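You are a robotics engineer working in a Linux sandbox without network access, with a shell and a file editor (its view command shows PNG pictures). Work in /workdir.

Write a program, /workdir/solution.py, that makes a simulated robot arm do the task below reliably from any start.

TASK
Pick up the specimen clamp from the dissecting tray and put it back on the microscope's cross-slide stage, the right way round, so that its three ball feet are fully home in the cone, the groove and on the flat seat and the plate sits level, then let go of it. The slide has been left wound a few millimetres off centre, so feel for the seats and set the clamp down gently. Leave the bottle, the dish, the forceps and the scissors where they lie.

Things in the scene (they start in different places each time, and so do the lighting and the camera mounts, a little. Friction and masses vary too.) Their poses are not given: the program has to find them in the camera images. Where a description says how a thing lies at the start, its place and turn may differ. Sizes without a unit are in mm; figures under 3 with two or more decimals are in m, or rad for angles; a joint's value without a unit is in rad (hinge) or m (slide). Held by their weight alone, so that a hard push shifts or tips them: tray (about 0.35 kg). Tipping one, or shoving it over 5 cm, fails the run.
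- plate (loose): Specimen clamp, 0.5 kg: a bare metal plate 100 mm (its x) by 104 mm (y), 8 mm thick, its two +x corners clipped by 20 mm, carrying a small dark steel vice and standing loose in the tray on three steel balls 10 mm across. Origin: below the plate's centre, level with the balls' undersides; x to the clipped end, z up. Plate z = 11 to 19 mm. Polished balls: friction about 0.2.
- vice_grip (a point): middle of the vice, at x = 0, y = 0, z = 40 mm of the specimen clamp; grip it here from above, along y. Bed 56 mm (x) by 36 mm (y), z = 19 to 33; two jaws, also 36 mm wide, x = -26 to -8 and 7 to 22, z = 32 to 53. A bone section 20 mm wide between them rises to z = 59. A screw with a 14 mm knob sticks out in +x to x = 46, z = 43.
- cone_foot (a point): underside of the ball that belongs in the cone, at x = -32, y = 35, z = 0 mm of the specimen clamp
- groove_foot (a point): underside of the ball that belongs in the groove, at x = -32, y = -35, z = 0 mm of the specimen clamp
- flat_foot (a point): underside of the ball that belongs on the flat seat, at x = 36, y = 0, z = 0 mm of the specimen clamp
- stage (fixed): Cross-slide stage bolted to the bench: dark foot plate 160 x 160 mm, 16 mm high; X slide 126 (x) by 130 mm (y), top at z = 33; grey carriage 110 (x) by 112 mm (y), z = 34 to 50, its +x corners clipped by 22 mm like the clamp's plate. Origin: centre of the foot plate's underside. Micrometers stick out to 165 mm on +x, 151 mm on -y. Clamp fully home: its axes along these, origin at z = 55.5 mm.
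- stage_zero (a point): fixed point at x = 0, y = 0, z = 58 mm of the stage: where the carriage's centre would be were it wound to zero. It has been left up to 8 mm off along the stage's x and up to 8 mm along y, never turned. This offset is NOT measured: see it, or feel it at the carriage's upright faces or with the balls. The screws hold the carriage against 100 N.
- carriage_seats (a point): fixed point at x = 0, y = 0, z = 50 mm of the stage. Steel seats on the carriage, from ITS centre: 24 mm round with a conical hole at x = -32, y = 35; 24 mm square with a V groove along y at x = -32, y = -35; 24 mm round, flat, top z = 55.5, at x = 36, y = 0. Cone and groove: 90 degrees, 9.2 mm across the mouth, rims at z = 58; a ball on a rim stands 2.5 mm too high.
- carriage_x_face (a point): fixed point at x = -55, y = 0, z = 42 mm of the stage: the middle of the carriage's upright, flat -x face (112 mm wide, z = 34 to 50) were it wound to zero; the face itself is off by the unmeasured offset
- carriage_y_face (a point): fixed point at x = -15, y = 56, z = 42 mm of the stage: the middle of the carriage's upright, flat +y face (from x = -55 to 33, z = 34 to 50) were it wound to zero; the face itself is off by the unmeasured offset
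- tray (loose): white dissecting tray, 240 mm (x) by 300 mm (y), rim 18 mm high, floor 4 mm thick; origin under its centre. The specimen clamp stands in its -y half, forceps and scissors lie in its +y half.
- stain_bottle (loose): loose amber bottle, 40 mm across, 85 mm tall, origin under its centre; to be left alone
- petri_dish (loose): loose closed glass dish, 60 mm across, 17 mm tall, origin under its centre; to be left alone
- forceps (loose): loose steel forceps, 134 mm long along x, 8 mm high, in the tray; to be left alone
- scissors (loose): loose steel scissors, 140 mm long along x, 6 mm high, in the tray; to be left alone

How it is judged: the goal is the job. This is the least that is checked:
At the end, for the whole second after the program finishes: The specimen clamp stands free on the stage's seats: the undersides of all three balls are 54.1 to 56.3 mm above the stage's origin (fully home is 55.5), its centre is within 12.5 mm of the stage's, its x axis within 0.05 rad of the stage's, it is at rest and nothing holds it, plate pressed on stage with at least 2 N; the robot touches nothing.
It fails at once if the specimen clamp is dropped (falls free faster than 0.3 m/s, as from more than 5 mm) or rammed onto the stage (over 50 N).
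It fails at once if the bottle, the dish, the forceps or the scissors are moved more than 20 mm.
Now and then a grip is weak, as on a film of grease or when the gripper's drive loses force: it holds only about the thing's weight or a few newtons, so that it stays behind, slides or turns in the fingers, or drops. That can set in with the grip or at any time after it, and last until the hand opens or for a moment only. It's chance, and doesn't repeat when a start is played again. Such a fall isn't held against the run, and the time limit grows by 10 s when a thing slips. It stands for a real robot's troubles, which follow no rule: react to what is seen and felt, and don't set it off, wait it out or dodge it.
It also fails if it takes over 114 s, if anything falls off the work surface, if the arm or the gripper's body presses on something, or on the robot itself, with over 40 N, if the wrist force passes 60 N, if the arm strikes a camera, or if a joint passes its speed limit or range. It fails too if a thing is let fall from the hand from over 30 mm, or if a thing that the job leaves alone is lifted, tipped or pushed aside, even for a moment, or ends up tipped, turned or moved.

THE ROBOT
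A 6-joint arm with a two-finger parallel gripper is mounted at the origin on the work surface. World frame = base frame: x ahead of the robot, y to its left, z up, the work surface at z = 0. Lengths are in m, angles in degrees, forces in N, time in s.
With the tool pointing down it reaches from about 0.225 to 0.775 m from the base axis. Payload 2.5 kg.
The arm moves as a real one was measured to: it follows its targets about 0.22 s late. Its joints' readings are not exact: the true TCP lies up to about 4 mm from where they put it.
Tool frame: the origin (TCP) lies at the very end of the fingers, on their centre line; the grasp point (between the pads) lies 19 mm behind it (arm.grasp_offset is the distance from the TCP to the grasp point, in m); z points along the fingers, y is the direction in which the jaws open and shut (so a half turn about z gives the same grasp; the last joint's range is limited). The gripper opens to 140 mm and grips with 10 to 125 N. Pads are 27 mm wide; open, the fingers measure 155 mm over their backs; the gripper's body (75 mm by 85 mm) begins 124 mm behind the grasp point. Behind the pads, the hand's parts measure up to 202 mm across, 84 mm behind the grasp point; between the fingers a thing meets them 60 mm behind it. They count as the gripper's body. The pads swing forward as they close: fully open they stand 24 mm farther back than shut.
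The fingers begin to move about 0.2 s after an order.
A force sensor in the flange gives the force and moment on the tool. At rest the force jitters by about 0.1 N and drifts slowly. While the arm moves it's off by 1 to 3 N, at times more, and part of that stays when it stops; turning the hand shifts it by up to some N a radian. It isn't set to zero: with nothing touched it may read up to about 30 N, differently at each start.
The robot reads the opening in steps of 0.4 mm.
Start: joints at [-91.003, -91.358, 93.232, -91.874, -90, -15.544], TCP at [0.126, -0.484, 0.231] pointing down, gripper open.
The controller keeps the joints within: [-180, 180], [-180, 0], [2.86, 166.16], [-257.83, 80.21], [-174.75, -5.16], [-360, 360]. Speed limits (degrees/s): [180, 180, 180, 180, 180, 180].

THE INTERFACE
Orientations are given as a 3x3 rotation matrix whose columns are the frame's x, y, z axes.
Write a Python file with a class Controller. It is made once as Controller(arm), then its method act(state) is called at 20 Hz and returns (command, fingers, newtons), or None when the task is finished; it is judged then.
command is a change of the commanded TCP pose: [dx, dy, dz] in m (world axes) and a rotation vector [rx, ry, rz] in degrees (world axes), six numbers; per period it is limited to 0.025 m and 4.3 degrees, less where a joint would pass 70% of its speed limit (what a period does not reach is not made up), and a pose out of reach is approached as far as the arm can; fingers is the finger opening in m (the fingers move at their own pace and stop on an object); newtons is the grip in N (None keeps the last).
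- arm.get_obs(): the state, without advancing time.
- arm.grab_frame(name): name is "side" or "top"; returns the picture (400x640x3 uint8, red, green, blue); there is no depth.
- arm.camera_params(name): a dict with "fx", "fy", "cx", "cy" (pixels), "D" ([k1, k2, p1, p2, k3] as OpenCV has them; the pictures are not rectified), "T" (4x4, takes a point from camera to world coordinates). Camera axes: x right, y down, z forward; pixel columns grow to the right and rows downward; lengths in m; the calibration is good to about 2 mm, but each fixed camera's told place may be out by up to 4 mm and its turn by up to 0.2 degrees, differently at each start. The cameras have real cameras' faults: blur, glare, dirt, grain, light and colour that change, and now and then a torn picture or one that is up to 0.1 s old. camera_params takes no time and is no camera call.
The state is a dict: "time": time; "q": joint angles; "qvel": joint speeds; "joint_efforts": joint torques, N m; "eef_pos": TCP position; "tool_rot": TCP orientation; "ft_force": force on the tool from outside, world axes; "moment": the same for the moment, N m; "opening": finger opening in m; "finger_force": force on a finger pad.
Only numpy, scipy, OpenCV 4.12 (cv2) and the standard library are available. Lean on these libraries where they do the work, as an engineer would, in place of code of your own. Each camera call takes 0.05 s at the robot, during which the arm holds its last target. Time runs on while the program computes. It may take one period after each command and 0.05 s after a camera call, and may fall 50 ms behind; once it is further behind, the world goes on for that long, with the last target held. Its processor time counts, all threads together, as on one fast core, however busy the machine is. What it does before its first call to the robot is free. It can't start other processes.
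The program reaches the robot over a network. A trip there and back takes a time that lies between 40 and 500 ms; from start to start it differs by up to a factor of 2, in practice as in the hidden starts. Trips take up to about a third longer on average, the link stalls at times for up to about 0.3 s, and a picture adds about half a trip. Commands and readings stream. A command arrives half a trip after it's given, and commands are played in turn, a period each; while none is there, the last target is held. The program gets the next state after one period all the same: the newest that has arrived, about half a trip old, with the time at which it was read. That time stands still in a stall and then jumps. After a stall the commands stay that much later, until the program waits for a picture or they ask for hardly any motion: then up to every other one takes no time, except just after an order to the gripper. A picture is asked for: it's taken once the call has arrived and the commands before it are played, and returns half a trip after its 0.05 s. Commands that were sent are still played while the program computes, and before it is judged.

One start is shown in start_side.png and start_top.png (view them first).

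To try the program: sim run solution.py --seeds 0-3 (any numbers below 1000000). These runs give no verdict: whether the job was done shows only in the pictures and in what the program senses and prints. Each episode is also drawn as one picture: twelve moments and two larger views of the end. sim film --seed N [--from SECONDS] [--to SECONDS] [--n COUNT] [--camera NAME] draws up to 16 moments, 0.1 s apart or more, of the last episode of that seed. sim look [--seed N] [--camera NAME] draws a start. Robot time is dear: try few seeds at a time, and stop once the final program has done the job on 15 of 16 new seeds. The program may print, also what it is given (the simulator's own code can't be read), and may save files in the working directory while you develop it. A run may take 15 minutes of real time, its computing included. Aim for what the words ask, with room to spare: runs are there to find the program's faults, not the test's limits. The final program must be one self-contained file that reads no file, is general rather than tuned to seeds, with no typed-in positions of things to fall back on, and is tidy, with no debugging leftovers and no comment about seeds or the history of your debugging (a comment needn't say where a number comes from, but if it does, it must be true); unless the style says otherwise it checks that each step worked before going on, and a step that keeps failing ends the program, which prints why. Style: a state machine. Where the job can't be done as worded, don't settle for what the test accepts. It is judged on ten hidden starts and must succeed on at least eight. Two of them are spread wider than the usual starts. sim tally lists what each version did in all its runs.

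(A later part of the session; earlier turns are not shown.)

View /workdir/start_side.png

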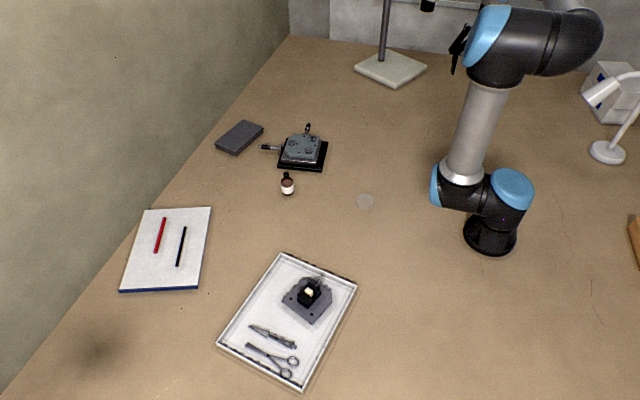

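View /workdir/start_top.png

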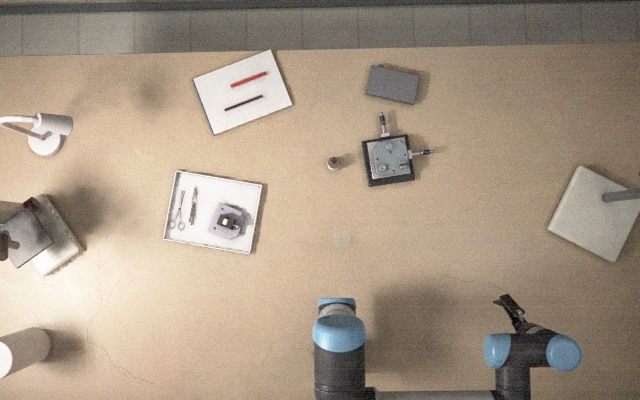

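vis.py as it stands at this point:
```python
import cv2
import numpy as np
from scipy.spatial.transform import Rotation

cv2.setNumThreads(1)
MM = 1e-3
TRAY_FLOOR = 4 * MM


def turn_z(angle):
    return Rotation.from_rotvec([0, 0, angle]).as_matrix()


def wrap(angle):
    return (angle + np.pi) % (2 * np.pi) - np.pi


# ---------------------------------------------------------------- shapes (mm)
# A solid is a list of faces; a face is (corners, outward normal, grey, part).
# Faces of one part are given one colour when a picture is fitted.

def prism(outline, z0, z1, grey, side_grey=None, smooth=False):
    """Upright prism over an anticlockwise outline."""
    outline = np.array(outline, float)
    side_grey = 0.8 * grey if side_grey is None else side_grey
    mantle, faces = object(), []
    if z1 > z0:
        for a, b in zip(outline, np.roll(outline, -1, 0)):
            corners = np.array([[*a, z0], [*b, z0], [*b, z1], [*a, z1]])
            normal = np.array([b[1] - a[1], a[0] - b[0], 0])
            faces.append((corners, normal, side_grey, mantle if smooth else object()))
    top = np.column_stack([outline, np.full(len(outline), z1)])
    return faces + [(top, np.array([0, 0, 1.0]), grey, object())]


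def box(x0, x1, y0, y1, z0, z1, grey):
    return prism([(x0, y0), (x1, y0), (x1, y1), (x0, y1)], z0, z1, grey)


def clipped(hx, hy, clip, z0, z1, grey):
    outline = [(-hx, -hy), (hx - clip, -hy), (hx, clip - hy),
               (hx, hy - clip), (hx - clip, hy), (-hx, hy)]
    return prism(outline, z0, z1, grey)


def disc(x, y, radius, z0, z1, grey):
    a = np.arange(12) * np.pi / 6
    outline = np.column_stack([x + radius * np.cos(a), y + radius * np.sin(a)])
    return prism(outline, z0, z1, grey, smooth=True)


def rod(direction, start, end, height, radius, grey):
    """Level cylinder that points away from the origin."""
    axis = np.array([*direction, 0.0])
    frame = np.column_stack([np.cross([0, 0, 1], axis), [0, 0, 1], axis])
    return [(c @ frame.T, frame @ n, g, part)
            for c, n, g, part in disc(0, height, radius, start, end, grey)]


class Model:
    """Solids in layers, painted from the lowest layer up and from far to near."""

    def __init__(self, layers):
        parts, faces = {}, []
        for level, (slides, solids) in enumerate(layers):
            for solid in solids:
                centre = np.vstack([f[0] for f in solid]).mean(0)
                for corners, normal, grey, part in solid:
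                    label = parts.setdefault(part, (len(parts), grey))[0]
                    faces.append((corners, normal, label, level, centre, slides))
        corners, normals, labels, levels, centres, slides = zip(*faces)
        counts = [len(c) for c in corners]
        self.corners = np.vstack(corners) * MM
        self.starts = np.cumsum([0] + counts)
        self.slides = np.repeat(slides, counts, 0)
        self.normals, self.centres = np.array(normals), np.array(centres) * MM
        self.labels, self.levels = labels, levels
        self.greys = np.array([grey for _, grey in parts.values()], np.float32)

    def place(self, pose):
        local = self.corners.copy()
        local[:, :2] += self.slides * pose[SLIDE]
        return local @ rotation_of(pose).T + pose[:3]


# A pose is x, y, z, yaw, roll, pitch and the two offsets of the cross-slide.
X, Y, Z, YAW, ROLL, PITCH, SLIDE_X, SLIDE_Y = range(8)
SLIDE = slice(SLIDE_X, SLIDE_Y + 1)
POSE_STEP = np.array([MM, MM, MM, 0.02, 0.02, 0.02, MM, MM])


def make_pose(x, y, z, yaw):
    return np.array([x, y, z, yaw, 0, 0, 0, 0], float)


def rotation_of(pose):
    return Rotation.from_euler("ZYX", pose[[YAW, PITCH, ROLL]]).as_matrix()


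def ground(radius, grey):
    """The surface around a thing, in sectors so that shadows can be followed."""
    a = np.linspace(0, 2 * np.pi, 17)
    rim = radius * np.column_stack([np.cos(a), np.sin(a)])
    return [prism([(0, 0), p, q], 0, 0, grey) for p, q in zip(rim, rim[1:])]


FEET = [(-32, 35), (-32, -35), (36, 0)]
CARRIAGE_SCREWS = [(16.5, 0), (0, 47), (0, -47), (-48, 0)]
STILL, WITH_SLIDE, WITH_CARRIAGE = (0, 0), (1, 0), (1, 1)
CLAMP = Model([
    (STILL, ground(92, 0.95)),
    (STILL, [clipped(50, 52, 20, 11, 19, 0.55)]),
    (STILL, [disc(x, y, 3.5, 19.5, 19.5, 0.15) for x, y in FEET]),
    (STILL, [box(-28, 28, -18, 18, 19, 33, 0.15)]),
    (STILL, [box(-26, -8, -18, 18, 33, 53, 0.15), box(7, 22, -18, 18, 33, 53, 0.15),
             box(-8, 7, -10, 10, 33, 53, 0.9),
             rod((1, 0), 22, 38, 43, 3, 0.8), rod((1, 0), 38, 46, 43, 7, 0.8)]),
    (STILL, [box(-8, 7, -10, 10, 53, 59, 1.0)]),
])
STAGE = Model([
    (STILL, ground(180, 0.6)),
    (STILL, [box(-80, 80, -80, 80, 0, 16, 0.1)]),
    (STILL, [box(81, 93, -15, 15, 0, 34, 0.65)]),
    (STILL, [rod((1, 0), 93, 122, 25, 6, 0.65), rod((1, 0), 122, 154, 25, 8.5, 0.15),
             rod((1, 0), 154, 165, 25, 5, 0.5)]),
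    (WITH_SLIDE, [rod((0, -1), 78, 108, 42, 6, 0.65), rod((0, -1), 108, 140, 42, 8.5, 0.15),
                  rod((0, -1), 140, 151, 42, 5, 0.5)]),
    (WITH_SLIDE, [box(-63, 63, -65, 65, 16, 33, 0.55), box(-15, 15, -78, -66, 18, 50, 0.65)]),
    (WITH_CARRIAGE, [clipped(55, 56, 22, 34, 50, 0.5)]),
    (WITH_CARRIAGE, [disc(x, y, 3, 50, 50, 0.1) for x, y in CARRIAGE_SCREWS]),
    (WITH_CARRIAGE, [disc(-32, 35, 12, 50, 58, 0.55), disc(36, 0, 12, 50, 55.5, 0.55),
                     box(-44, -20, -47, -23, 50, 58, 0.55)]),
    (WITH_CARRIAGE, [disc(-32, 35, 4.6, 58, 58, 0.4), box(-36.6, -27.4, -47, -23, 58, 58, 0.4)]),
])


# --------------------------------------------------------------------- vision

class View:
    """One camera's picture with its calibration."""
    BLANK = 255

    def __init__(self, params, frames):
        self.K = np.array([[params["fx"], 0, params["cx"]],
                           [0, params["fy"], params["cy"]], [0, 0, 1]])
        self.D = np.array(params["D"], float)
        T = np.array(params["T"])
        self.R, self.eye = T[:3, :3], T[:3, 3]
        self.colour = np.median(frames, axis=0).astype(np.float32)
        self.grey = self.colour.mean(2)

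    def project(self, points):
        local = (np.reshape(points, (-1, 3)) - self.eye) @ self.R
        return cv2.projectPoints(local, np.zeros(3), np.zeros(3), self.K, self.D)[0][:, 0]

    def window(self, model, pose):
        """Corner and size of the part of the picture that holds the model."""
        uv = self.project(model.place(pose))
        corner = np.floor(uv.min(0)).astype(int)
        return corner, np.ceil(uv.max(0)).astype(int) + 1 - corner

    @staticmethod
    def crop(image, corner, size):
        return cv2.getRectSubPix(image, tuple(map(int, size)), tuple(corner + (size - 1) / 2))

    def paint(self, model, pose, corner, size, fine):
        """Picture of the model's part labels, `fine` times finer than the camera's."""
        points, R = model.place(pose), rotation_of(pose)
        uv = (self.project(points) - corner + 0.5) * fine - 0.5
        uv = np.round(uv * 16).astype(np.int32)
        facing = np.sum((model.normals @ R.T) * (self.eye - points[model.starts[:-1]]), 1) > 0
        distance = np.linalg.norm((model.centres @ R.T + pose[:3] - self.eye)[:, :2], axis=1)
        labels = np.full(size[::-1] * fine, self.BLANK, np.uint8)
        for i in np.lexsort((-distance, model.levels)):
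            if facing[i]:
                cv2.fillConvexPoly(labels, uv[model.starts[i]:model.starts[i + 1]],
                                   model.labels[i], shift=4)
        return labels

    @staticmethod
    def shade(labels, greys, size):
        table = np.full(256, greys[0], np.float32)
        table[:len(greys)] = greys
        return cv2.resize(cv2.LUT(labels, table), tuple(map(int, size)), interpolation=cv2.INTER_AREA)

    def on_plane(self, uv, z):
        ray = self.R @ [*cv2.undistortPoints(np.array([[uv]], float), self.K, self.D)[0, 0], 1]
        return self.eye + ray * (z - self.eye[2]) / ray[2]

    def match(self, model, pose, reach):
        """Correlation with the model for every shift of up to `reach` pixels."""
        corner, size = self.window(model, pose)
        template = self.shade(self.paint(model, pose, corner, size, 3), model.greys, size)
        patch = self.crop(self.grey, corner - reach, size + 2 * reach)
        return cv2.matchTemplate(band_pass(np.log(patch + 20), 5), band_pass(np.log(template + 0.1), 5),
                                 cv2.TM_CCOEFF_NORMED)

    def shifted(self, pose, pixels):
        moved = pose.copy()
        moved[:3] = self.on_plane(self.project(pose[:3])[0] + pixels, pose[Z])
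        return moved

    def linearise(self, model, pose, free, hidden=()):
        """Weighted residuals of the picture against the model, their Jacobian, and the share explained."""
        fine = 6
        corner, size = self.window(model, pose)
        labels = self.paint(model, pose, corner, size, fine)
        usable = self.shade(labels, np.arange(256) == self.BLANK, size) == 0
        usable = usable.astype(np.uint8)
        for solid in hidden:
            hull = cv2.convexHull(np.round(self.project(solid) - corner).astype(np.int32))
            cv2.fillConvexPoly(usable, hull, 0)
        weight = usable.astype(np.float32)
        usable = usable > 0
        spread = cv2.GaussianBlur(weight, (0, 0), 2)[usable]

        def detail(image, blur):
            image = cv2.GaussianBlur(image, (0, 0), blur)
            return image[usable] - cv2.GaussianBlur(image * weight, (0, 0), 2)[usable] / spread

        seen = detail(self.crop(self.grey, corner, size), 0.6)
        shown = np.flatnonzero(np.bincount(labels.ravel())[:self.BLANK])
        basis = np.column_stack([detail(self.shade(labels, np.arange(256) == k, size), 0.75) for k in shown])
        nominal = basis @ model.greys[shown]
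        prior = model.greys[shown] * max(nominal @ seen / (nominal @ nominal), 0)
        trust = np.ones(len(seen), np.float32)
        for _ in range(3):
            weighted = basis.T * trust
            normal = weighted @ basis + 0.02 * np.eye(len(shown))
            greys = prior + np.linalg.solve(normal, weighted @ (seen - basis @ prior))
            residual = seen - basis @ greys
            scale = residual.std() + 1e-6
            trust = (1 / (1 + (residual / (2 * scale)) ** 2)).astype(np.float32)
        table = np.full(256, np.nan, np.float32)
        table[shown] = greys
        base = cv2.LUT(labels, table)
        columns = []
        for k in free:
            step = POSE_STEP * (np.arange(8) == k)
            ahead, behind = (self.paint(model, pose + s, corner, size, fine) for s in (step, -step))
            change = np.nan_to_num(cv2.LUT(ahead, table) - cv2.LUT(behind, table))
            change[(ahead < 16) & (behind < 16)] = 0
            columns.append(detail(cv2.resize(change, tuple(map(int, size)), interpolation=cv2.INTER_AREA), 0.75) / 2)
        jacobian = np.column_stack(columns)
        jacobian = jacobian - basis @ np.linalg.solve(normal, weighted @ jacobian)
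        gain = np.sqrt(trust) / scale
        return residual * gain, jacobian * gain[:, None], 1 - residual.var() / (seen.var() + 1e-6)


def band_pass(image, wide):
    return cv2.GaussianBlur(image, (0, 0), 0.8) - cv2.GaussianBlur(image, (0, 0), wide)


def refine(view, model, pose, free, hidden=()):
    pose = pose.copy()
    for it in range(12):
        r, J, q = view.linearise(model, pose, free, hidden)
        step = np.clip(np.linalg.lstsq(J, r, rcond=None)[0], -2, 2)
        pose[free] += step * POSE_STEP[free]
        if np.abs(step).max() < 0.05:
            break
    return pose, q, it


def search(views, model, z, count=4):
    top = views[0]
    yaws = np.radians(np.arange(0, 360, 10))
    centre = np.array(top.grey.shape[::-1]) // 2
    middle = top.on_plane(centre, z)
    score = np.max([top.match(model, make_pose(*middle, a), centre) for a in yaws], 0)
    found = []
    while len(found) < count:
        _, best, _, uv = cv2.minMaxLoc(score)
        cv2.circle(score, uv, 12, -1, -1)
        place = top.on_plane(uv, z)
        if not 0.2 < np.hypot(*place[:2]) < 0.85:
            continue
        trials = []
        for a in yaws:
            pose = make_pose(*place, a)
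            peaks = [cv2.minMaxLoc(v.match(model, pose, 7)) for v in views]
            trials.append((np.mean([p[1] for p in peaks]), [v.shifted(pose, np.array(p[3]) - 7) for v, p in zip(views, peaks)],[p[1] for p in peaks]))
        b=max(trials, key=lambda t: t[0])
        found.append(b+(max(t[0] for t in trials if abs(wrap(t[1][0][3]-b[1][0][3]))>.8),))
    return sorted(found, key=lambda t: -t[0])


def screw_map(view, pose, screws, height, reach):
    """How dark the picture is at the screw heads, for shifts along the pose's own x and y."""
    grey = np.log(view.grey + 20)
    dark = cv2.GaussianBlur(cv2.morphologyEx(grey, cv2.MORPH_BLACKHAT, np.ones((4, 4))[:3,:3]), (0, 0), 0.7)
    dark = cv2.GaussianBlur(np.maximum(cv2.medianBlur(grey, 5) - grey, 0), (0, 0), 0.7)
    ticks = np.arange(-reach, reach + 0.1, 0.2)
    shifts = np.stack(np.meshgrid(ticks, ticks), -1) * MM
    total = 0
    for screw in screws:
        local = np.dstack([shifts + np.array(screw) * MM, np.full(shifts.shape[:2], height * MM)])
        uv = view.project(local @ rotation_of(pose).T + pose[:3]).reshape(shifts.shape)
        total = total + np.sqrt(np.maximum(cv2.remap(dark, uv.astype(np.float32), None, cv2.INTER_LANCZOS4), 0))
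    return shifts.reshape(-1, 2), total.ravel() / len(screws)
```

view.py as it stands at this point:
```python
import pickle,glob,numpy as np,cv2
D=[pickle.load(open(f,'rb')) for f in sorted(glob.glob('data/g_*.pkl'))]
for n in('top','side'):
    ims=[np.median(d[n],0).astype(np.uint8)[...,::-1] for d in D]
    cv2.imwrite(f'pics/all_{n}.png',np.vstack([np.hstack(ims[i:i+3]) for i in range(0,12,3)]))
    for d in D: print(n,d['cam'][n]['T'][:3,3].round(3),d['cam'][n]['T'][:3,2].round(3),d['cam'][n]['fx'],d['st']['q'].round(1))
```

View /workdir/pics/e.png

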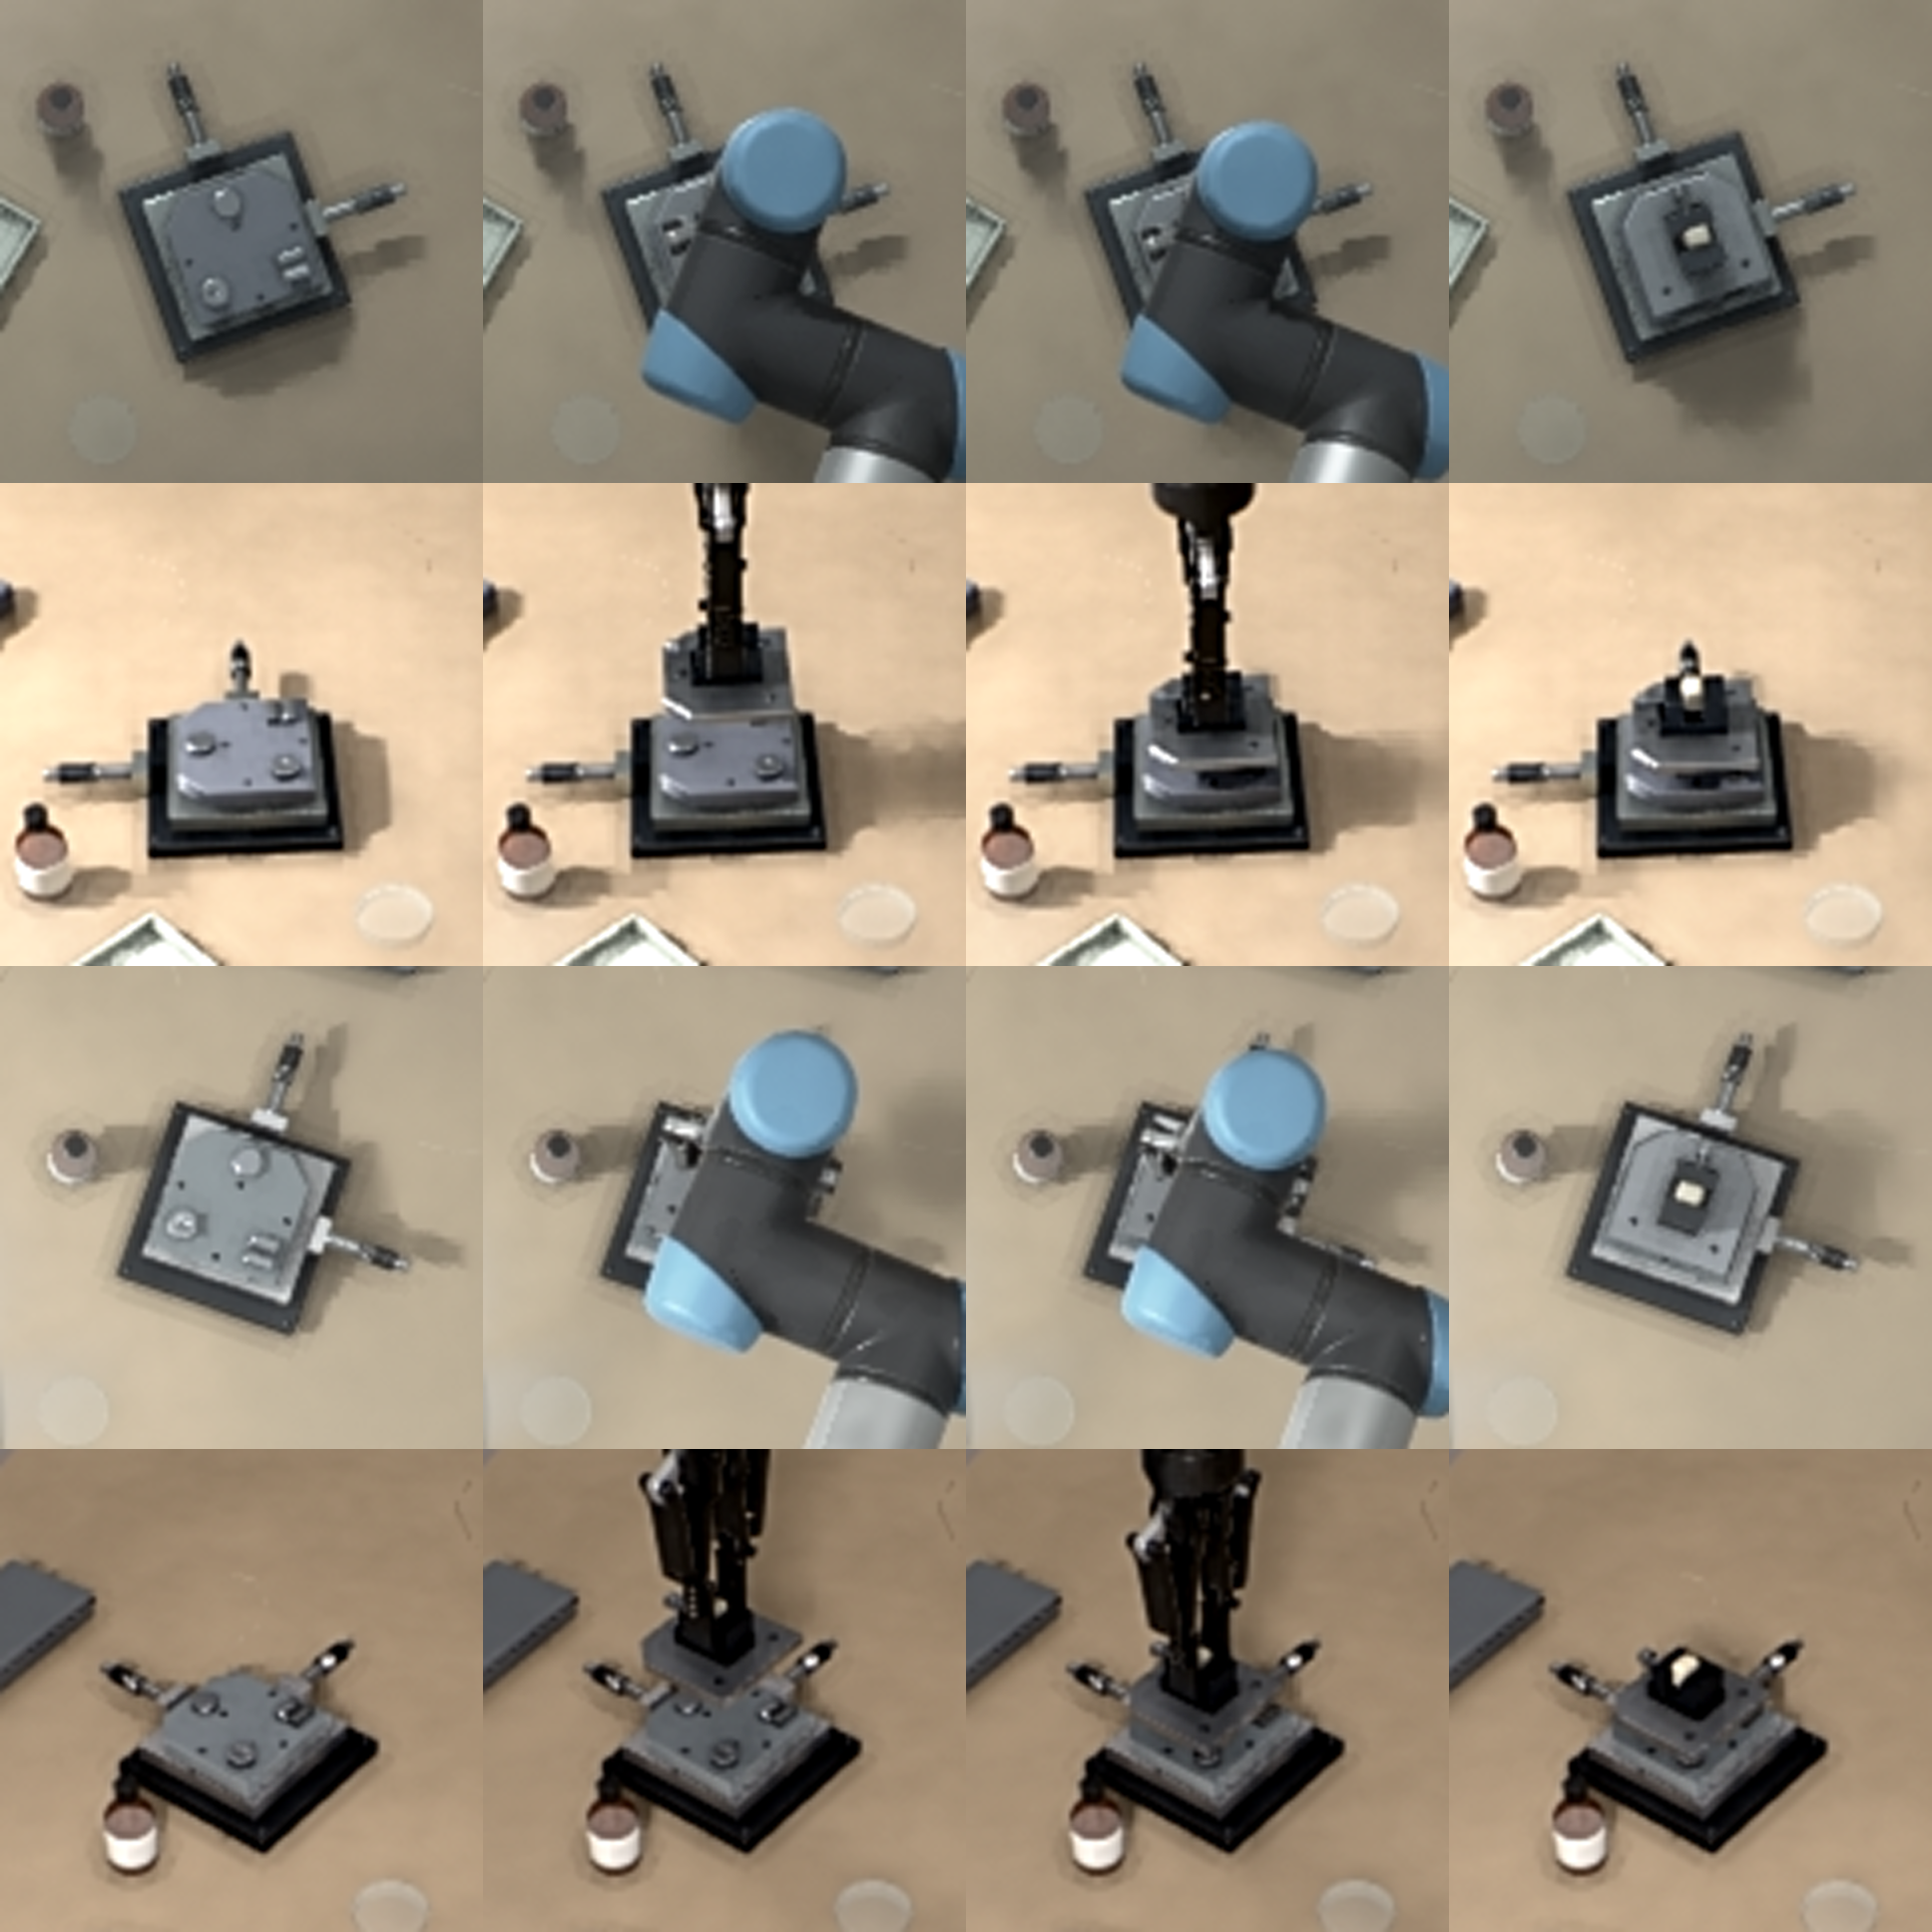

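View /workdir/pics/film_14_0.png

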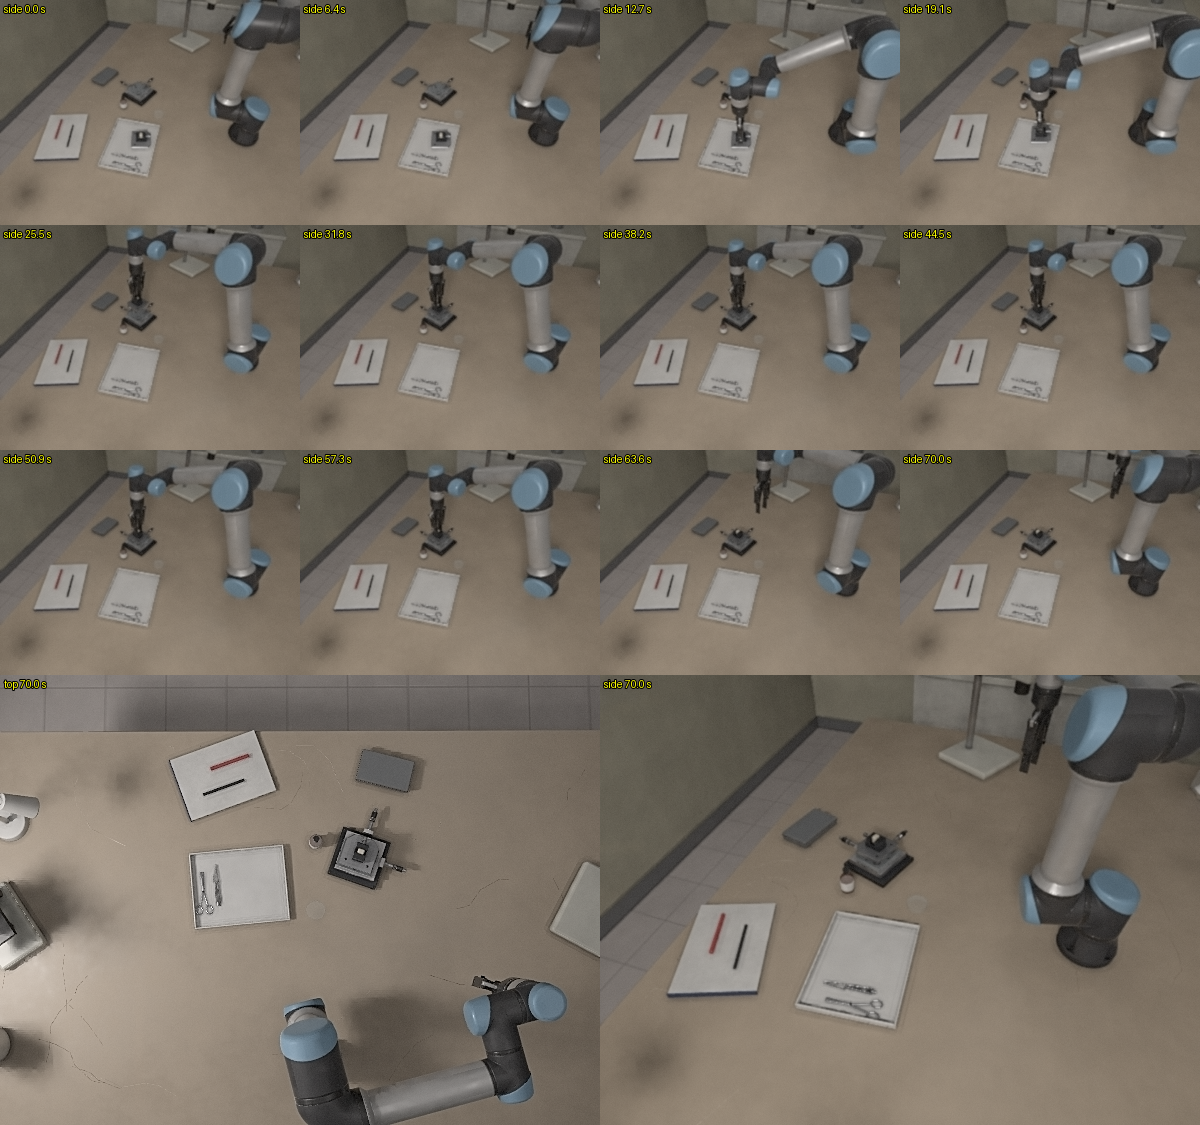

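```bash
cd /workdir; cat > a2.py <<'E'
import pickle,glob
from vis import *
np.set_printoptions(precision=2,suppress=True,linewidth=200)
for f in sorted(glob.glob('data/e_*')):
    d=pickle.load(open(f,'rb'));L=d['log'];g=d['info']['g'];R=turn_z(g[0][3]);print(f)
    W=[l for l in L if l['tag'][:1]=='w'];W=W[:len(W)//10*10]
    F=(np.array([l['ft_force'] for l in W])@R).reshape(-1,10,3).mean(1);M=(np.array([l['moment'] for l in W])@R).reshape(-1,10,3).mean(1)
    print(np.linalg.lstsq(F-F.mean(0),M-M.mean(0))[0]*1e3)
    for k,n in enumerate(('top','side')):
        V=lambda t:View(d['cam'][n],d['pics'][t][0][n])
        s,t=screw_map(V('start'),g[k],CARRIAGE_SCREWS,50,11);car=g[k][:3]+R@[*s[t.argmax()],0]
        p,q,_=refine(V('end'),CLAMP,make_pose(*car[:2],.0555,g[0][3]),[0,1,3]);e=(p[:3]-car)@R*1e3;dy=p[3]-g[0][3]
        p[3]=g[0][3];s,t=screw_map(V('end'),p,FEET[:2],19.5,5)
        print(n,'end',e,dy*57.3,q,'dots',e[:2]+s[t.argmax()]*1e3,t.max())
    for tg in('high','low'):
        pos=d['pics'][tg][1]['eef_pos']
        hid=[np.array([[x,y,z] for x in(-.017,.017) for y in(-.035,.035) for z in(-.002,.2)])@R.T+pos]
        p=make_pose(*car[:2],pos[2]-.0283,g[0][3])
        p,q,_=refine(V(tg),CLAMP,p,[0,1],hid);s,t=screw_map(V(tg),p,FEET[:2],19.5,10);b=s[t.argmax()]
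        e=((pos+car-p[:3]-g[0][:3])@R*1e3)[:2]
        print(tg,'target tcp',e,q,'dots',e-b*1e3,t.max(),t[np.linalg.norm(s-b,axis=1)>.004].max())
E
python3 a2.py
```

```text
data/e_379214.pkl
[[  -2.37 -387.2    -4.75]
 [ 287.67   13.2   -43.53]
 [   9.33   -0.85   13.4 ]]
top end [ 0.66  0.55 55.5 ] 0.5111135730102683 0.3555958274100922 dots [-0.34 -0.05] 0.57721347
side end [ 0.39 -1.5  55.5 ] -2.0750916752606106 0.38208444948851306 dots [-0.61  1.1 ] 0.4445607
high target tcp [-0.88 -5.2 ] 0.44319805946722446 dots [-9.08  4.8 ] 0.5866698 0.40414923
low target tcp [ 0.4 -7.5] 0.35217771410949517 dots [-9.2  2.5] 0.51514804 0.4286739
data/e_394247.pkl
[[   2.16 -373.27  -32.19]
 [ 361.73    5.05  -30.07]
 [   7.36   59.35    5.24]]
top end [-1.84  1.09 55.5 ] 0.3981450509216228 0.2814672973437018 dots [ 0.16 -0.11] 0.6207346
side end [-2.96  1.38 55.5 ] -1.7906772213813973 0.6060333393885649 dots [-0.56  0.98] 0.5742025
high target tcp [-0.48  4.45] 0.1648264147271853 dots [0.12 4.45] 0.64089966 0.5450284
low target tcp [-1.57  5.25] 0.2039047743533261 dots [-0.17  6.25] 0.5508121 0.46604055
```

```bash
cd /workdir; cat > solution.py <<'E'
"""Put the specimen clamp back on the three seats of the cross-slide stage.

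The cameras find the clamp and the carriage by comparing painted models with the
pictures.  The clamp is gripped by its vice, lined up over the carriage in the side
camera, and lowered until the wrist force shows that its balls are caught in the cone
and the groove.  After letting go, the top camera confirms that it is home.

Lengths are in m and angles in rad, except in the models, which are given in mm.
"""
from collections import Counter, deque

import cv2
import numpy as np
from scipy.spatial.transform import Rotation

cv2.setNumThreads(1)

MM = 1e-3
DEG = np.pi / 180
UP = np.array([0.0, 0.0, 1.0])

# A pose is x, y, z, yaw, pitch, roll and the two offsets of the cross-slide.
X, Y, Z, YAW, PITCH, ROLL, SLIDE_X, SLIDE_Y = range(8)
SLIDE = [SLIDE_X, SLIDE_Y]
POSE_STEP = np.array([MM, MM, MM, DEG, DEG, DEG, MM, MM])


def make_pose(x, y, z, yaw, pitch=0.0):
    return np.array([x, y, z, yaw, pitch, 0, 0, 0], float)


def rotation(yaw, pitch=0.0, roll=0.0):
    return Rotation.from_euler("ZYX", [yaw, pitch, roll]).as_matrix()


def axes_of(pose):
    return rotation(*pose[[YAW, PITCH, ROLL]])


def bearing(vector):
    return np.arctan2(vector[1], vector[0])


def wrap(angle):
    return (angle + np.pi) % (2 * np.pi) - np.pi


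# ----------------------------------------------------------------------------- models
# A solid is a list of faces; a face is (corners, outward normal, grey, part).
# The faces of one part share one brightness when a picture is fitted.

def prism(outline, z0, z1, grey, smooth=False):
    """Upright prism over an anticlockwise outline."""
    outline = np.array(outline, float)
    mantle, faces = object(), []
    if z1 > z0:
        for a, b in zip(outline, np.roll(outline, -1, 0)):
            corners = np.array([[*a, z0], [*b, z0], [*b, z1], [*a, z1]])
            normal = np.array([b[1] - a[1], a[0] - b[0], 0])
            faces.append((corners, normal, 0.8 * grey, mantle if smooth else object()))
    top = np.column_stack([outline, np.full(len(outline), z1)])
    return faces + [(top, UP, grey, object())]


def box(x0, x1, y0, y1, z0, z1, grey):
    return prism([(x0, y0), (x1, y0), (x1, y1), (x0, y1)], z0, z1, grey)


def clipped(hx, hy, clip, z0, z1, grey):
    outline = [(-hx, -hy), (hx - clip, -hy), (hx, clip - hy),
               (hx, hy - clip), (hx - clip, hy), (-hx, hy)]
    return prism(outline, z0, z1, grey)


def circle(count):
    angles = np.arange(count) * 2 * np.pi / count
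    return np.column_stack([np.cos(angles), np.sin(angles)])


def disc(x, y, radius, z0, z1, grey):
    return prism([x, y] + radius * circle(12), z0, z1, grey, smooth=True)


def rod(direction, start, end, height, radius, grey):
    """Level cylinder that points away from the origin."""
    axis = np.array([*direction, 0.0])
    frame = np.column_stack([np.cross(UP, axis), UP, axis])
    return [(corners @ frame.T, frame @ normal, shade, part)
            for corners, normal, shade, part in disc(0, height, radius, start, end, grey)]


def micrometer(direction, tip, height):
    return [rod(direction, tip - 72, tip - 43, height, 6, 0.65),
            rod(direction, tip - 43, tip - 11, height, 8.5, 0.15),
            rod(direction, tip - 11, tip, height, 5, 0.5)]


class Model:
    """Layers of solids on a disc of background, cut in sectors to follow shadows."""
    SECTORS = 16

    def __init__(self, radius, background, layers):
        rim = radius * circle(self.SECTORS)
        ground = [prism([(0, 0), a, b], 0, 0, background) for a, b in zip(rim, np.roll(rim, -1, 0))]
        parts, faces = {}, []
        for level, (slides, solids) in enumerate([(STILL, ground)] + layers):
            for solid in solids:
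                centre = np.vstack([face[0] for face in solid]).mean(0)
                for corners, normal, grey, part in solid:
                    label = parts.setdefault(part, (len(parts), grey))[0]
                    faces.append((corners, normal, label, level, centre, slides))
        corners, normals, self.labels, self.levels, centres, slides = zip(*faces)
        counts = [len(c) for c in corners]
        self.corners = np.vstack(corners) * MM
        self.starts = np.cumsum([0] + counts)
        self.slides = np.repeat(slides, counts, 0)
        self.normals, self.centres = np.array(normals), np.array(centres) * MM
        self.greys = np.array([grey for _, grey in parts.values()], np.float32)

    def place(self, pose):
        local = self.corners.copy()
        local[:, :2] += self.slides * pose[SLIDE]
        return local @ axes_of(pose).T + pose[:3]


STILL, WITH_SLIDE, WITH_CARRIAGE = (0, 0), (1, 0), (1, 1)
# Small dark screw heads: one over each ball, and four on the carriage (measured in pictures).
CLAMP_SCREWS = [(-32, 35, 19.5), (-32, -35, 19.5), (36, 0, 19.5)]
CARRIAGE_SCREWS = [(16.5, 0, 50), (0, 47, 50), (0, -47, 50), (-48, 0, 50)]

PLATE = [(STILL, [clipped(50, 52, 20, 11, 19, 0.55)]),
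         (STILL, [disc(x, y, 3.5, z, z, 0.15) for x, y, z in CLAMP_SCREWS]),
         (STILL, [box(-28, 28, -18, 18, 19, 33, 0.15)])]
VICE = [box(-26, -8, -18, 18, 33, 53, 0.15), box(7, 22, -18, 18, 33, 53, 0.15),
        box(-8, 7, -10, 10, 33, 59, 1.0),
        rod((1, 0), 22, 38, 43, 3, 0.8), rod((1, 0), 38, 46, 43, 7, 0.8)]
FINGERS = [box(-13.5, 13.5, 18, 30, 28, 95, 0.1), box(-13.5, 13.5, -30, -18, 33, 95, 0.1)]
CLAMP = Model(92, 0.95, PLATE + [(STILL, VICE)])
HELD_CLAMP = Model(92, 0.7, PLATE + [(STILL, VICE + FINGERS)])
STAGE = Model(180, 0.6, [
    (STILL, [box(-80, 80, -80, 80, 0, 16, 0.1)]),
    (STILL, [box(81, 93, -15, 15, 0, 34, 0.65)]),
    (STILL, micrometer((1, 0), 165, 25)),
    (WITH_SLIDE, micrometer((0, -1), 151, 42)),
    (WITH_SLIDE, [box(-63, 63, -65, 65, 16, 33, 0.55), box(-15, 15, -78, -66, 18, 50, 0.65)]),
    (WITH_CARRIAGE, [clipped(55, 56, 22, 34, 50, 0.5)]),
    (WITH_CARRIAGE, [disc(x, y, 3, z, z, 0.1) for x, y, z in CARRIAGE_SCREWS]),
    (WITH_CARRIAGE, [disc(-32, 35, 12, 50, 58, 0.55), disc(36, 0, 12, 50, 55.5, 0.55),
                     box(-44, -20, -47, -23, 50, 58, 0.55)]),
    (WITH_CARRIAGE, [disc(-32, 35, 4.6, 58, 58, 0.4), box(-36.6, -27.4, -47, -23, 58, 58, 0.4)]),
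])


# ----------------------------------------------------------------------------- vision

def blur(image, sigma):
    return cv2.GaussianBlur(image, (0, 0), sigma)


def resized(image, size, how=cv2.INTER_AREA):
    return cv2.resize(image, tuple(map(int, size)), interpolation=how)


def crop(image, corner, size):
    return cv2.getRectSubPix(image, tuple(map(int, size)), tuple(corner + (size - 1) / 2))


def shaded(labels, greys, blank=0.0):
    table = np.full(256, blank, np.float32)
    table[:len(greys)] = greys
    return cv2.LUT(labels, table)


class View:
    """One camera's picture with its calibration."""
    BLANK = 255

    def __init__(self, params, frames, shift):
        self.K = np.array([[params["fx"], 0, params["cx"]],
                           [0, params["fy"], params["cy"]], [0, 0, 1]])
        self.D = np.array(params["D"], float)
        T = np.array(params["T"])
        self.R, self.eye = T[:3, :3], T[:3, 3] + shift
        greys = np.mean(frames, axis=3)
        levels = greys.mean(axis=(1, 2), keepdims=True) + 1e-6
        self.grey = np.median(greys * levels.mean() / levels, axis=0).astype(np.float32)

    def project(self, points):
        local = (np.reshape(points, (-1, 3)) - self.eye) @ self.R
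        return cv2.projectPoints(local, np.zeros(3), np.zeros(3), self.K, self.D)[0][:, 0]

    def on_plane(self, pixel, z):
        ray = self.R @ [*cv2.undistortPoints(np.array([[pixel]], float), self.K, self.D)[0, 0], 1]
        return self.eye + ray * (z - self.eye[2]) / ray[2]

    def window(self, model, pose):
        """Corner and size of the part of the picture that holds the model."""
        pixels = self.project(model.place(pose))
        corner = np.floor(pixels.min(0)).astype(int)
        return corner, np.ceil(pixels.max(0)).astype(int) + 1 - corner

    def paint(self, model, pose, corner, size, fine):
        """Picture of the model's part labels, `fine` times finer than the camera's."""
        points, R = model.place(pose), axes_of(pose)
        pixels = (self.project(points) - corner + 0.5) * fine - 0.5
        pixels = np.round(pixels * 16).astype(np.int32)
        facing = np.sum((model.normals @ R.T) * (self.eye - points[model.starts[:-1]]), 1) > 0
        distance = np.linalg.norm((model.centres - (self.eye - pose[:3]) @ R)[:, :2], axis=1)
        labels = np.full(size[::-1] * fine, self.BLANK, np.uint8)
        for i in np.lexsort((-distance, model.levels)):
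            if facing[i]:
                cv2.fillConvexPoly(labels, pixels[model.starts[i]:model.starts[i + 1]],
                                   model.labels[i], shift=4)
        return labels

    def correlate(self, model, pose, reach):
        """Correlation with the model for every shift of up to `reach` pixels."""
        corner, size = self.window(model, pose)
        labels = self.paint(model, pose, corner, size, 3)
        template = np.log(resized(shaded(labels, model.greys, model.greys[0]), size) + 0.1)
        patch = np.log(crop(self.grey, corner - reach, size + 2 * reach) + 20)
        patch, template = (blur(image, 0.8) - blur(image, 5) for image in (patch, template))
        return cv2.matchTemplate(patch, template, cv2.TM_CCOEFF_NORMED)

    def match(self, model, pose, reach):
        """Best correlation nearby, and the pose shifted to it at the same height."""
        _, score, _, peak = cv2.minMaxLoc(self.correlate(model, pose, reach))
        moved = pose.copy()
        moved[:3] = self.on_plane(self.project(pose[:3])[0] + peak - reach, pose[Z])
        return score, moved

    def compare(self, model, pose, free, backdrop=None):
        """Weighted residuals against the model, their Jacobian, and the share explained.

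        Each part's brightness is fitted anew and only fine detail is compared, so the
        lighting matters little.  `backdrop` is an earlier picture of what lies behind.
        """
        fine = 6
        corner, size = self.window(model, pose)
        labels = self.paint(model, pose, corner, size, fine)
        usable = resized(shaded(labels, [], blank=1), size) == 0
        spread = blur(usable.astype(np.float32), 2)[usable]

        def detail(image, softness=0.75):
            image = resized(image, size)
            return blur(image, softness)[usable] - blur(image * usable, 2)[usable] / spread

        behind = np.zeros(labels.shape, np.float32)
        if backdrop is not None:
            behind = resized(crop(backdrop, corner, size) / 255, size * fine, cv2.INTER_CUBIC)
        seen = detail(crop(self.grey, corner, size), 0.6)
        basis = np.column_stack([detail(shaded(labels, one)) for one in np.eye(len(model.greys))]
                                + [detail(behind * (labels < Model.SECTORS))])
        prior = np.append(model.greys, 0)
        nominal = basis @ prior
        prior = prior * max(nominal @ seen / (nominal @ nominal), 0)
        trust = np.ones(len(seen))
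        for _ in range(3):
            weighted = basis.T * trust
            normal = weighted @ basis + 0.02 * np.eye(len(prior))
            greys = prior + np.linalg.solve(normal, weighted @ (seen - basis @ prior))
            residual = seen - basis @ greys
            scale = residual.std() + 1e-6
            trust = 1 / (1 + (residual / (2 * scale)) ** 2)

        def picture(parts):
            return shaded(parts, greys[:-1]) + np.float32(greys[-1]) * behind * (parts < Model.SECTORS)

        def on_thing(parts):
            return (parts >= Model.SECTORS) & (parts != self.BLANK)

        columns = []
        for step in np.diag(POSE_STEP)[free]:
            plus, minus = (self.paint(model, pose + s, corner, size, fine) for s in (step, -step))
            change = (picture(plus) - picture(minus)) * (on_thing(plus) | on_thing(minus))
            columns.append(detail(change) / 2)
        jacobian = np.column_stack(columns)
        jacobian = jacobian - basis @ np.linalg.solve(normal, weighted @ jacobian)
        gain = np.sqrt(trust) / scale
        return residual * gain, jacobian * gain[:, None], 1 - scale ** 2 / (seen.var() + 1e-12)

    def find_screws(self, pose, screws, reach):
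        """The pose shifted by up to `reach` so that the screws fall on dark dots, and their contrast."""
        cell, ring = 0.25 * MM, 7 * MM
        n, pad = int(reach / cell), int(ring / cell) + 1
        ticks = np.arange(-n - pad, n + pad + 1) * cell
        grid = np.dstack([*np.meshgrid(ticks, ticks), np.zeros((len(ticks),) * 2)])
        R, light, total = axes_of(pose), np.log(blur(self.grey, 0.5) + 20), 0
        for screw in screws:
            pixels = self.project((grid + np.array(screw) * MM) @ R.T + pose[:3])
            pixels = pixels.reshape(len(ticks), -1, 2).astype(np.float32)
            flat = blur(cv2.remap(light, pixels, None, cv2.INTER_LANCZOS4), 2)
            around = np.array([np.roll(flat, shift, (0, 1))
                               for shift in np.round(circle(12) * ring / cell).astype(int)])
            contrast = around.mean(0) - around.std(0) - flat
            total = total + np.sqrt(np.maximum(contrast[pad:-pad, pad:-pad], 0)) / len(screws)
        _, best, _, peak = cv2.minMaxLoc(total)
        moved = pose.copy()
        if min(peak) == 0 or max(peak) == 2 * n:
            return moved, 0.0
        moved[:3] += R[:, :2] @ (np.array(peak) - n) * cell
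        return moved, best ** 2


def refine(views, model, pose, free, backdrop=None, rounds=10):
    """Gauss-Newton fit of the `free` pose entries; returns the share explained and the pose."""
    pose = pose.copy()
    for _ in range(rounds):
        residuals, jacobians, shares = zip(*(v.compare(model, pose, free, backdrop) for v in views))
        step = np.linalg.lstsq(np.vstack(jacobians), np.concatenate(residuals), rcond=None)[0]
        pose[free] += np.clip(1.3 * step, -3, 3) * POSE_STEP[free]
        if np.abs(step).max() < 0.05:
            break
    return np.mean(shares), pose


def best_of(trials):
    return max(trials, key=lambda trial: trial[0])


def search(views, model, z, reach=7):
    """Find an upright thing anywhere within the arm's reach.

    Returns (correlation, one pose per view) for its likeliest headings, best first.
    """
    top, yaws = views[0], np.arange(0, 360, 10) * DEG
    centre = np.array(top.grey.shape[::-1]) // 2
    middle = top.on_plane(centre, z)
    scores = np.max([top.correlate(model, make_pose(*middle, yaw), centre) for yaw in yaws], 0)
    places = []
    for _ in range(200):
        pixel = cv2.minMaxLoc(scores)[3]
        cv2.circle(scores, pixel, 12, -1, -1)
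        place = top.on_plane(pixel, z)
        if 0.2 < np.hypot(*place[:2]) < 0.85:
            places.append(place)
    found = [[(0.0, None)]]
    for place in places[:5]:
        trials = []
        for yaw in yaws:
            score, poses = zip(*(v.match(model, make_pose(*place, yaw), reach) for v in views))
            trials.append((np.mean(score), poses))
        peaks = [trials[i - 1] for i in range(len(yaws))
                 if trials[i - 1][0] >= max(trials[i - 2][0], trials[i][0])]
        found.append(sorted(peaks, key=lambda trial: -trial[0])[:4])
    return max(found, key=lambda peaks: peaks[0][0])


MIN_CORRELATION = 0.4
MIN_CONTRAST = 0.02


def find_upright(views, model, z, free):
    """Each view's pose of a thing that stands level at a known height, or None."""
    headings = search(views, model, z)
    if headings[0][0] < MIN_CORRELATION:
        return None
    trials = []
    for score, poses in headings:
        if score > headings[0][0] - 0.08:
            shares, poses = zip(*(refine([v], model, p, free) for v, p in zip(views, poses)))
            trials.append((score + np.mean(shares), poses))
    return best_of(trials)[1]


def find_carriage(views):
    """Each view's pose of the point on the bench under the carriage's centre, or None."""
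    stages = find_upright(views, STAGE, 0.0, [X, Y, YAW] + SLIDE)
    if stages is None:
        return None
    yaw, poses = stages[0][YAW], []
    offset = rotation(yaw)[:, :2] @ stages[0][SLIDE]
    for view, stage in zip(views, stages):
        outline = make_pose(*(stage[:3] + offset), yaw)
        pose, contrast = view.find_screws(outline, CARRIAGE_SCREWS, 12 * MM)
        poses.append(pose if contrast > MIN_CONTRAST else outline)
    return poses


def find_strayed_clamp(views):
    """Pose of the clamp when neither its height nor its tilt is known, or None."""
    headings = search(views, CLAMP, 30 * MM, reach=14)
    if headings[0][0] < 0.3:
        return None
    trials = []
    for score, poses in headings:
        rays = [pose[:3] - view.eye for view, pose in zip(views, poses)]
        along = np.linalg.lstsq(np.column_stack([rays[0], -rays[1]]),
                                views[1].eye - views[0].eye, rcond=None)[0]
        guess = make_pose(*(views[0].eye + along[0] * rays[0]), poses[0][YAW])
        share, pose = refine(views, CLAMP, guess, [X, Y, Z, YAW, PITCH, ROLL], rounds=16)
        contrast = views[0].find_screws(pose, CLAMP_SCREWS[:2], 5 * MM)[1]
        trials.append((score + share + contrast, share, pose))
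    _, share, pose = best_of(trials)
    return pose if share > 0.25 else None


def find_held_clamp(view, backdrop, expected):
    """Pose of the clamp in the fingers, taken to be at the expected height, or None."""
    guesses = [make_pose(*expected[:4], pitch) for pitch in np.arange(-24, 25, 6) * DEG]
    matched = best_of(view.match(HELD_CLAMP, guess, 8) for guess in guesses)[1]
    share, pose = best_of(refine([view], HELD_CLAMP, guess, [X, Y, PITCH], backdrop)
                          for guess in (expected, matched))
    if share < 0.25:
        return None
    if abs(pose[PITCH]) < 4 * DEG:
        pose[PITCH] = 0
        pose = refine([view], HELD_CLAMP, pose, [X, Y], backdrop)[1]
    exact, contrast = view.find_screws(pose, CLAMP_SCREWS, 6 * MM)
    return exact if contrast > MIN_CONTRAST else pose


def distance_from_home(view, home):
    """How far the screw heads over the cone and groove balls are off; infinite if not seen."""
    pair, contrast = view.find_screws(home, CLAMP_SCREWS[:2], 10 * MM)
    if contrast < MIN_CONTRAST:
        return np.inf
    return max(np.linalg.norm(view.find_screws(pair, [screw], 5 * MM)[0][:3] - home[:3])
               for screw in CLAMP_SCREWS[:2])
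E
cat > t3.py <<'E'
import pickle,glob,time
from solution import *
np.set_printoptions(precision=2,suppress=True,linewidth=200)
fs=View.find_screws
def f(s,p,sc,r):
    o=fs(s,p,sc,r);print('  <',((o[0]-p)[:3]@axes_of(p))[:2]*1e3,'%.3f>'%o[1],end='');return o
View.find_screws=f
for fn in sorted(glob.glob('data/g_*.pkl')):
    d=pickle.load(open(fn,'rb'));V=[View(d['cam'][n],d[n][:3],0) for n in('top','side')]
    t=time.process_time();c=find_upright(V,CLAMP,.004,[0,1,3]);g=find_carriage(V)
    print(' |',(c[0]/POSE_STEP)[[0,1,3]],((c[1]-c[0])/POSE_STEP)[[0,1,3]],((g[1]-g[0])/POSE_STEP)[:2],'%.1f'%(time.process_time()-t))
for fn in sorted(glob.glob('data/e_*')):
    d=pickle.load(open(fn,'rb'));V=lambda t,sh=(0,0):[View(d['cam'][n],d['pics'][t][0][n],s) for n,s in zip(('top','side'),sh)]
    g=find_carriage(V('start'));R=axes_of(g[0]);print()
    for tg in('high','low'):
        pos=d['pics'][tg][1]['eef_pos'];e=make_pose(*pos[:2],pos[2]-.028,g[0][3])
        r=refine(V(tg)[1:],HELD_CLAMP,e,[0,1,4],V('start')[1].grey);print(r[0],(r[1]-e)/POSE_STEP)
        p=find_held_clamp(V(tg)[1],V('start')[1].grey,e)
        print(tg,((pos+g[1][:3]-p[:3]-d['info']['g'][0][:3])@R*1e3)[:2])
    h=g[0].copy();h[2]=.0555;print(distance_from_home(V('end')[0],h))
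    t=time.process_time();print((find_strayed_clamp(V('end',(0,(g[0]-g[1])[:3])))-h)/POSE_STEP,time.process_time()-t)
E
OPENBLAS_NUM_THREADS=1 python3 t3.py
```

```text
  < [-3.25  6.75] 0.075>  < [-1.5  7. ] 0.122> | [650.52 118.23 300.  ] [-1.01  2.94  0.  ] [1.68 0.55] 1.6
  < [1.75 5.5 ] 0.430>  < [1.25 9.25] 0.343> | [505.22 207.69 200.  ] [-7.53  1.92  0.  ] [-7.44  2.94] 1.5
  < [-1.    1.75] 0.221>  < [-2.    5.25] 0.160> | [561.2  183.22  10.  ] [-1.35  6.9   0.  ] [-1.15  5.07] 1.6
  < [-1.25 -2.  ] 0.143>  < [-0.25  2.75] 0.107> | [522.67 233.66 170.  ] [ 1.63 -6.71  0.  ] [ 1.93 -8.11] 1.5
  < [ 1.25 -1.75] 0.240>  < [-1.75  1.75] 0.219> | [497.72 301.68 330.  ] [0.81 4.11 0.  ] [3.9  6.97] 1.6
  < [-0.75  5.75] 0.344>  < [-1.25  6.5 ] 0.384> | [508.23 177.11 200.  ] [2.78 0.76 0.  ] [1.76 2.82] 1.7
  < [-2.25 -0.75] 0.281>  < [-4.5   1.25] 0.152> | [469.45 139.8  110.  ] [-0.57  4.25  0.  ] [ 1.63 -0.18] 1.6
  < [ 2.75 -2.5 ] 0.294>  < [ 0.75 -1.  ] 0.441> | [467.1  221.15 200.  ] [3.54 4.57 0.  ] [1.27 2.53] 1.7
  < [3.  6.5] 0.281>  < [ 2.75 10.5 ] 0.248> | [470.81 167.95  30.  ] [-4.44  6.95  0.  ] [-3.99 10.77] 1.7
  < [ 3.  -0.5] 0.291>  < [2.75 1.  ] 0.344> | [576.26 314.96 300.  ] [-4.77 -0.6   0.  ] [-2.31 -4.36] 1.7
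  < [-1.25 -6.  ] 0.084>  < [-3.5  -2.75] 0.081> | [486.01 183.06 270.  ] [-4.63  6.76  0.  ] [0.53 6.77] 1.8
  < [-1.25  6.5 ] 0.236>  < [-3.    6.25] 0.204> | [484.15 126.97 270.  ] [9.05 2.99 0.  ] [ 8.77 -0.26] 1.7
  < [-1.25 -1.75] 0.142>  < [-0.25  2.75] 0.109>
nan [0. 0. 0. 0. 0. 0. 0. 0.]
  < [-2.5   0.25] 0.062>high [  0.64 -10.57]
nan [0. 0. 0. 0. 0. 0. 0. 0.]
  < [-1.5   0.75] 0.087>low [ -0.36 -11.07]
  < [-0.5   0.75] 0.376>  < [ 1.25 -0.25] 0.402>  < [-1.25  0.25] 0.444>0.0020155644370746205
  < [0. 0.] 0.000>  < [0. 0.] 0.000>  < [-4.75  2.75] 0.065>  < [0. 0.] 0.000>
/workdir/solution.py:256: RuntimeWarning: invalid value encountered in scalar divide
  prior = prior * max(nominal @ seen / (nominal @ nominal), 0)
numpy/_core/_methods.py:222: RuntimeWarning: Degrees of freedom <= 0 for slice
  ret = _var(a, axis=axis, dtype=dtype, out=out, ddof=ddof,
numpy/_core/_methods.py:180: RuntimeWarning: invalid value encountered in divide
  arrmean = um.true_divide(arrmean, div, out=arrmean,
numpy/_core/_methods.py:214: RuntimeWarning: invalid value encountered in scalar divide
  ret = ret.dtype.type(ret / rcount)
/workdir/solution.py:280: RuntimeWarning: Degrees of freedom <= 0 for slice
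  return residual * gain, jacobian * gain[:, None], 1 - scale ** 2 / (seen.var() + 1e-12)
numpy/_core/_methods.py:214: RuntimeWarning: invalid value encountered in divide
  ret = ret.dtype.type(ret / rcount)
Traceback (most recent call last):
  File "/workdir/t3.py", line 21, in <module>
    t=time.process_time();print((find_strayed_clamp(V('end',(0,(g[0]-g[1])[:3])))-h)/POSE_STEP,time.process_time()-t)
                                 ~~~~~~~~~~~~~~~~~~~~~~~~~~~~~~~~~~~~~~~~~~~~~~~~^~
TypeError: unsupported operand type(s) for -: 'NoneType' and 'float'
```

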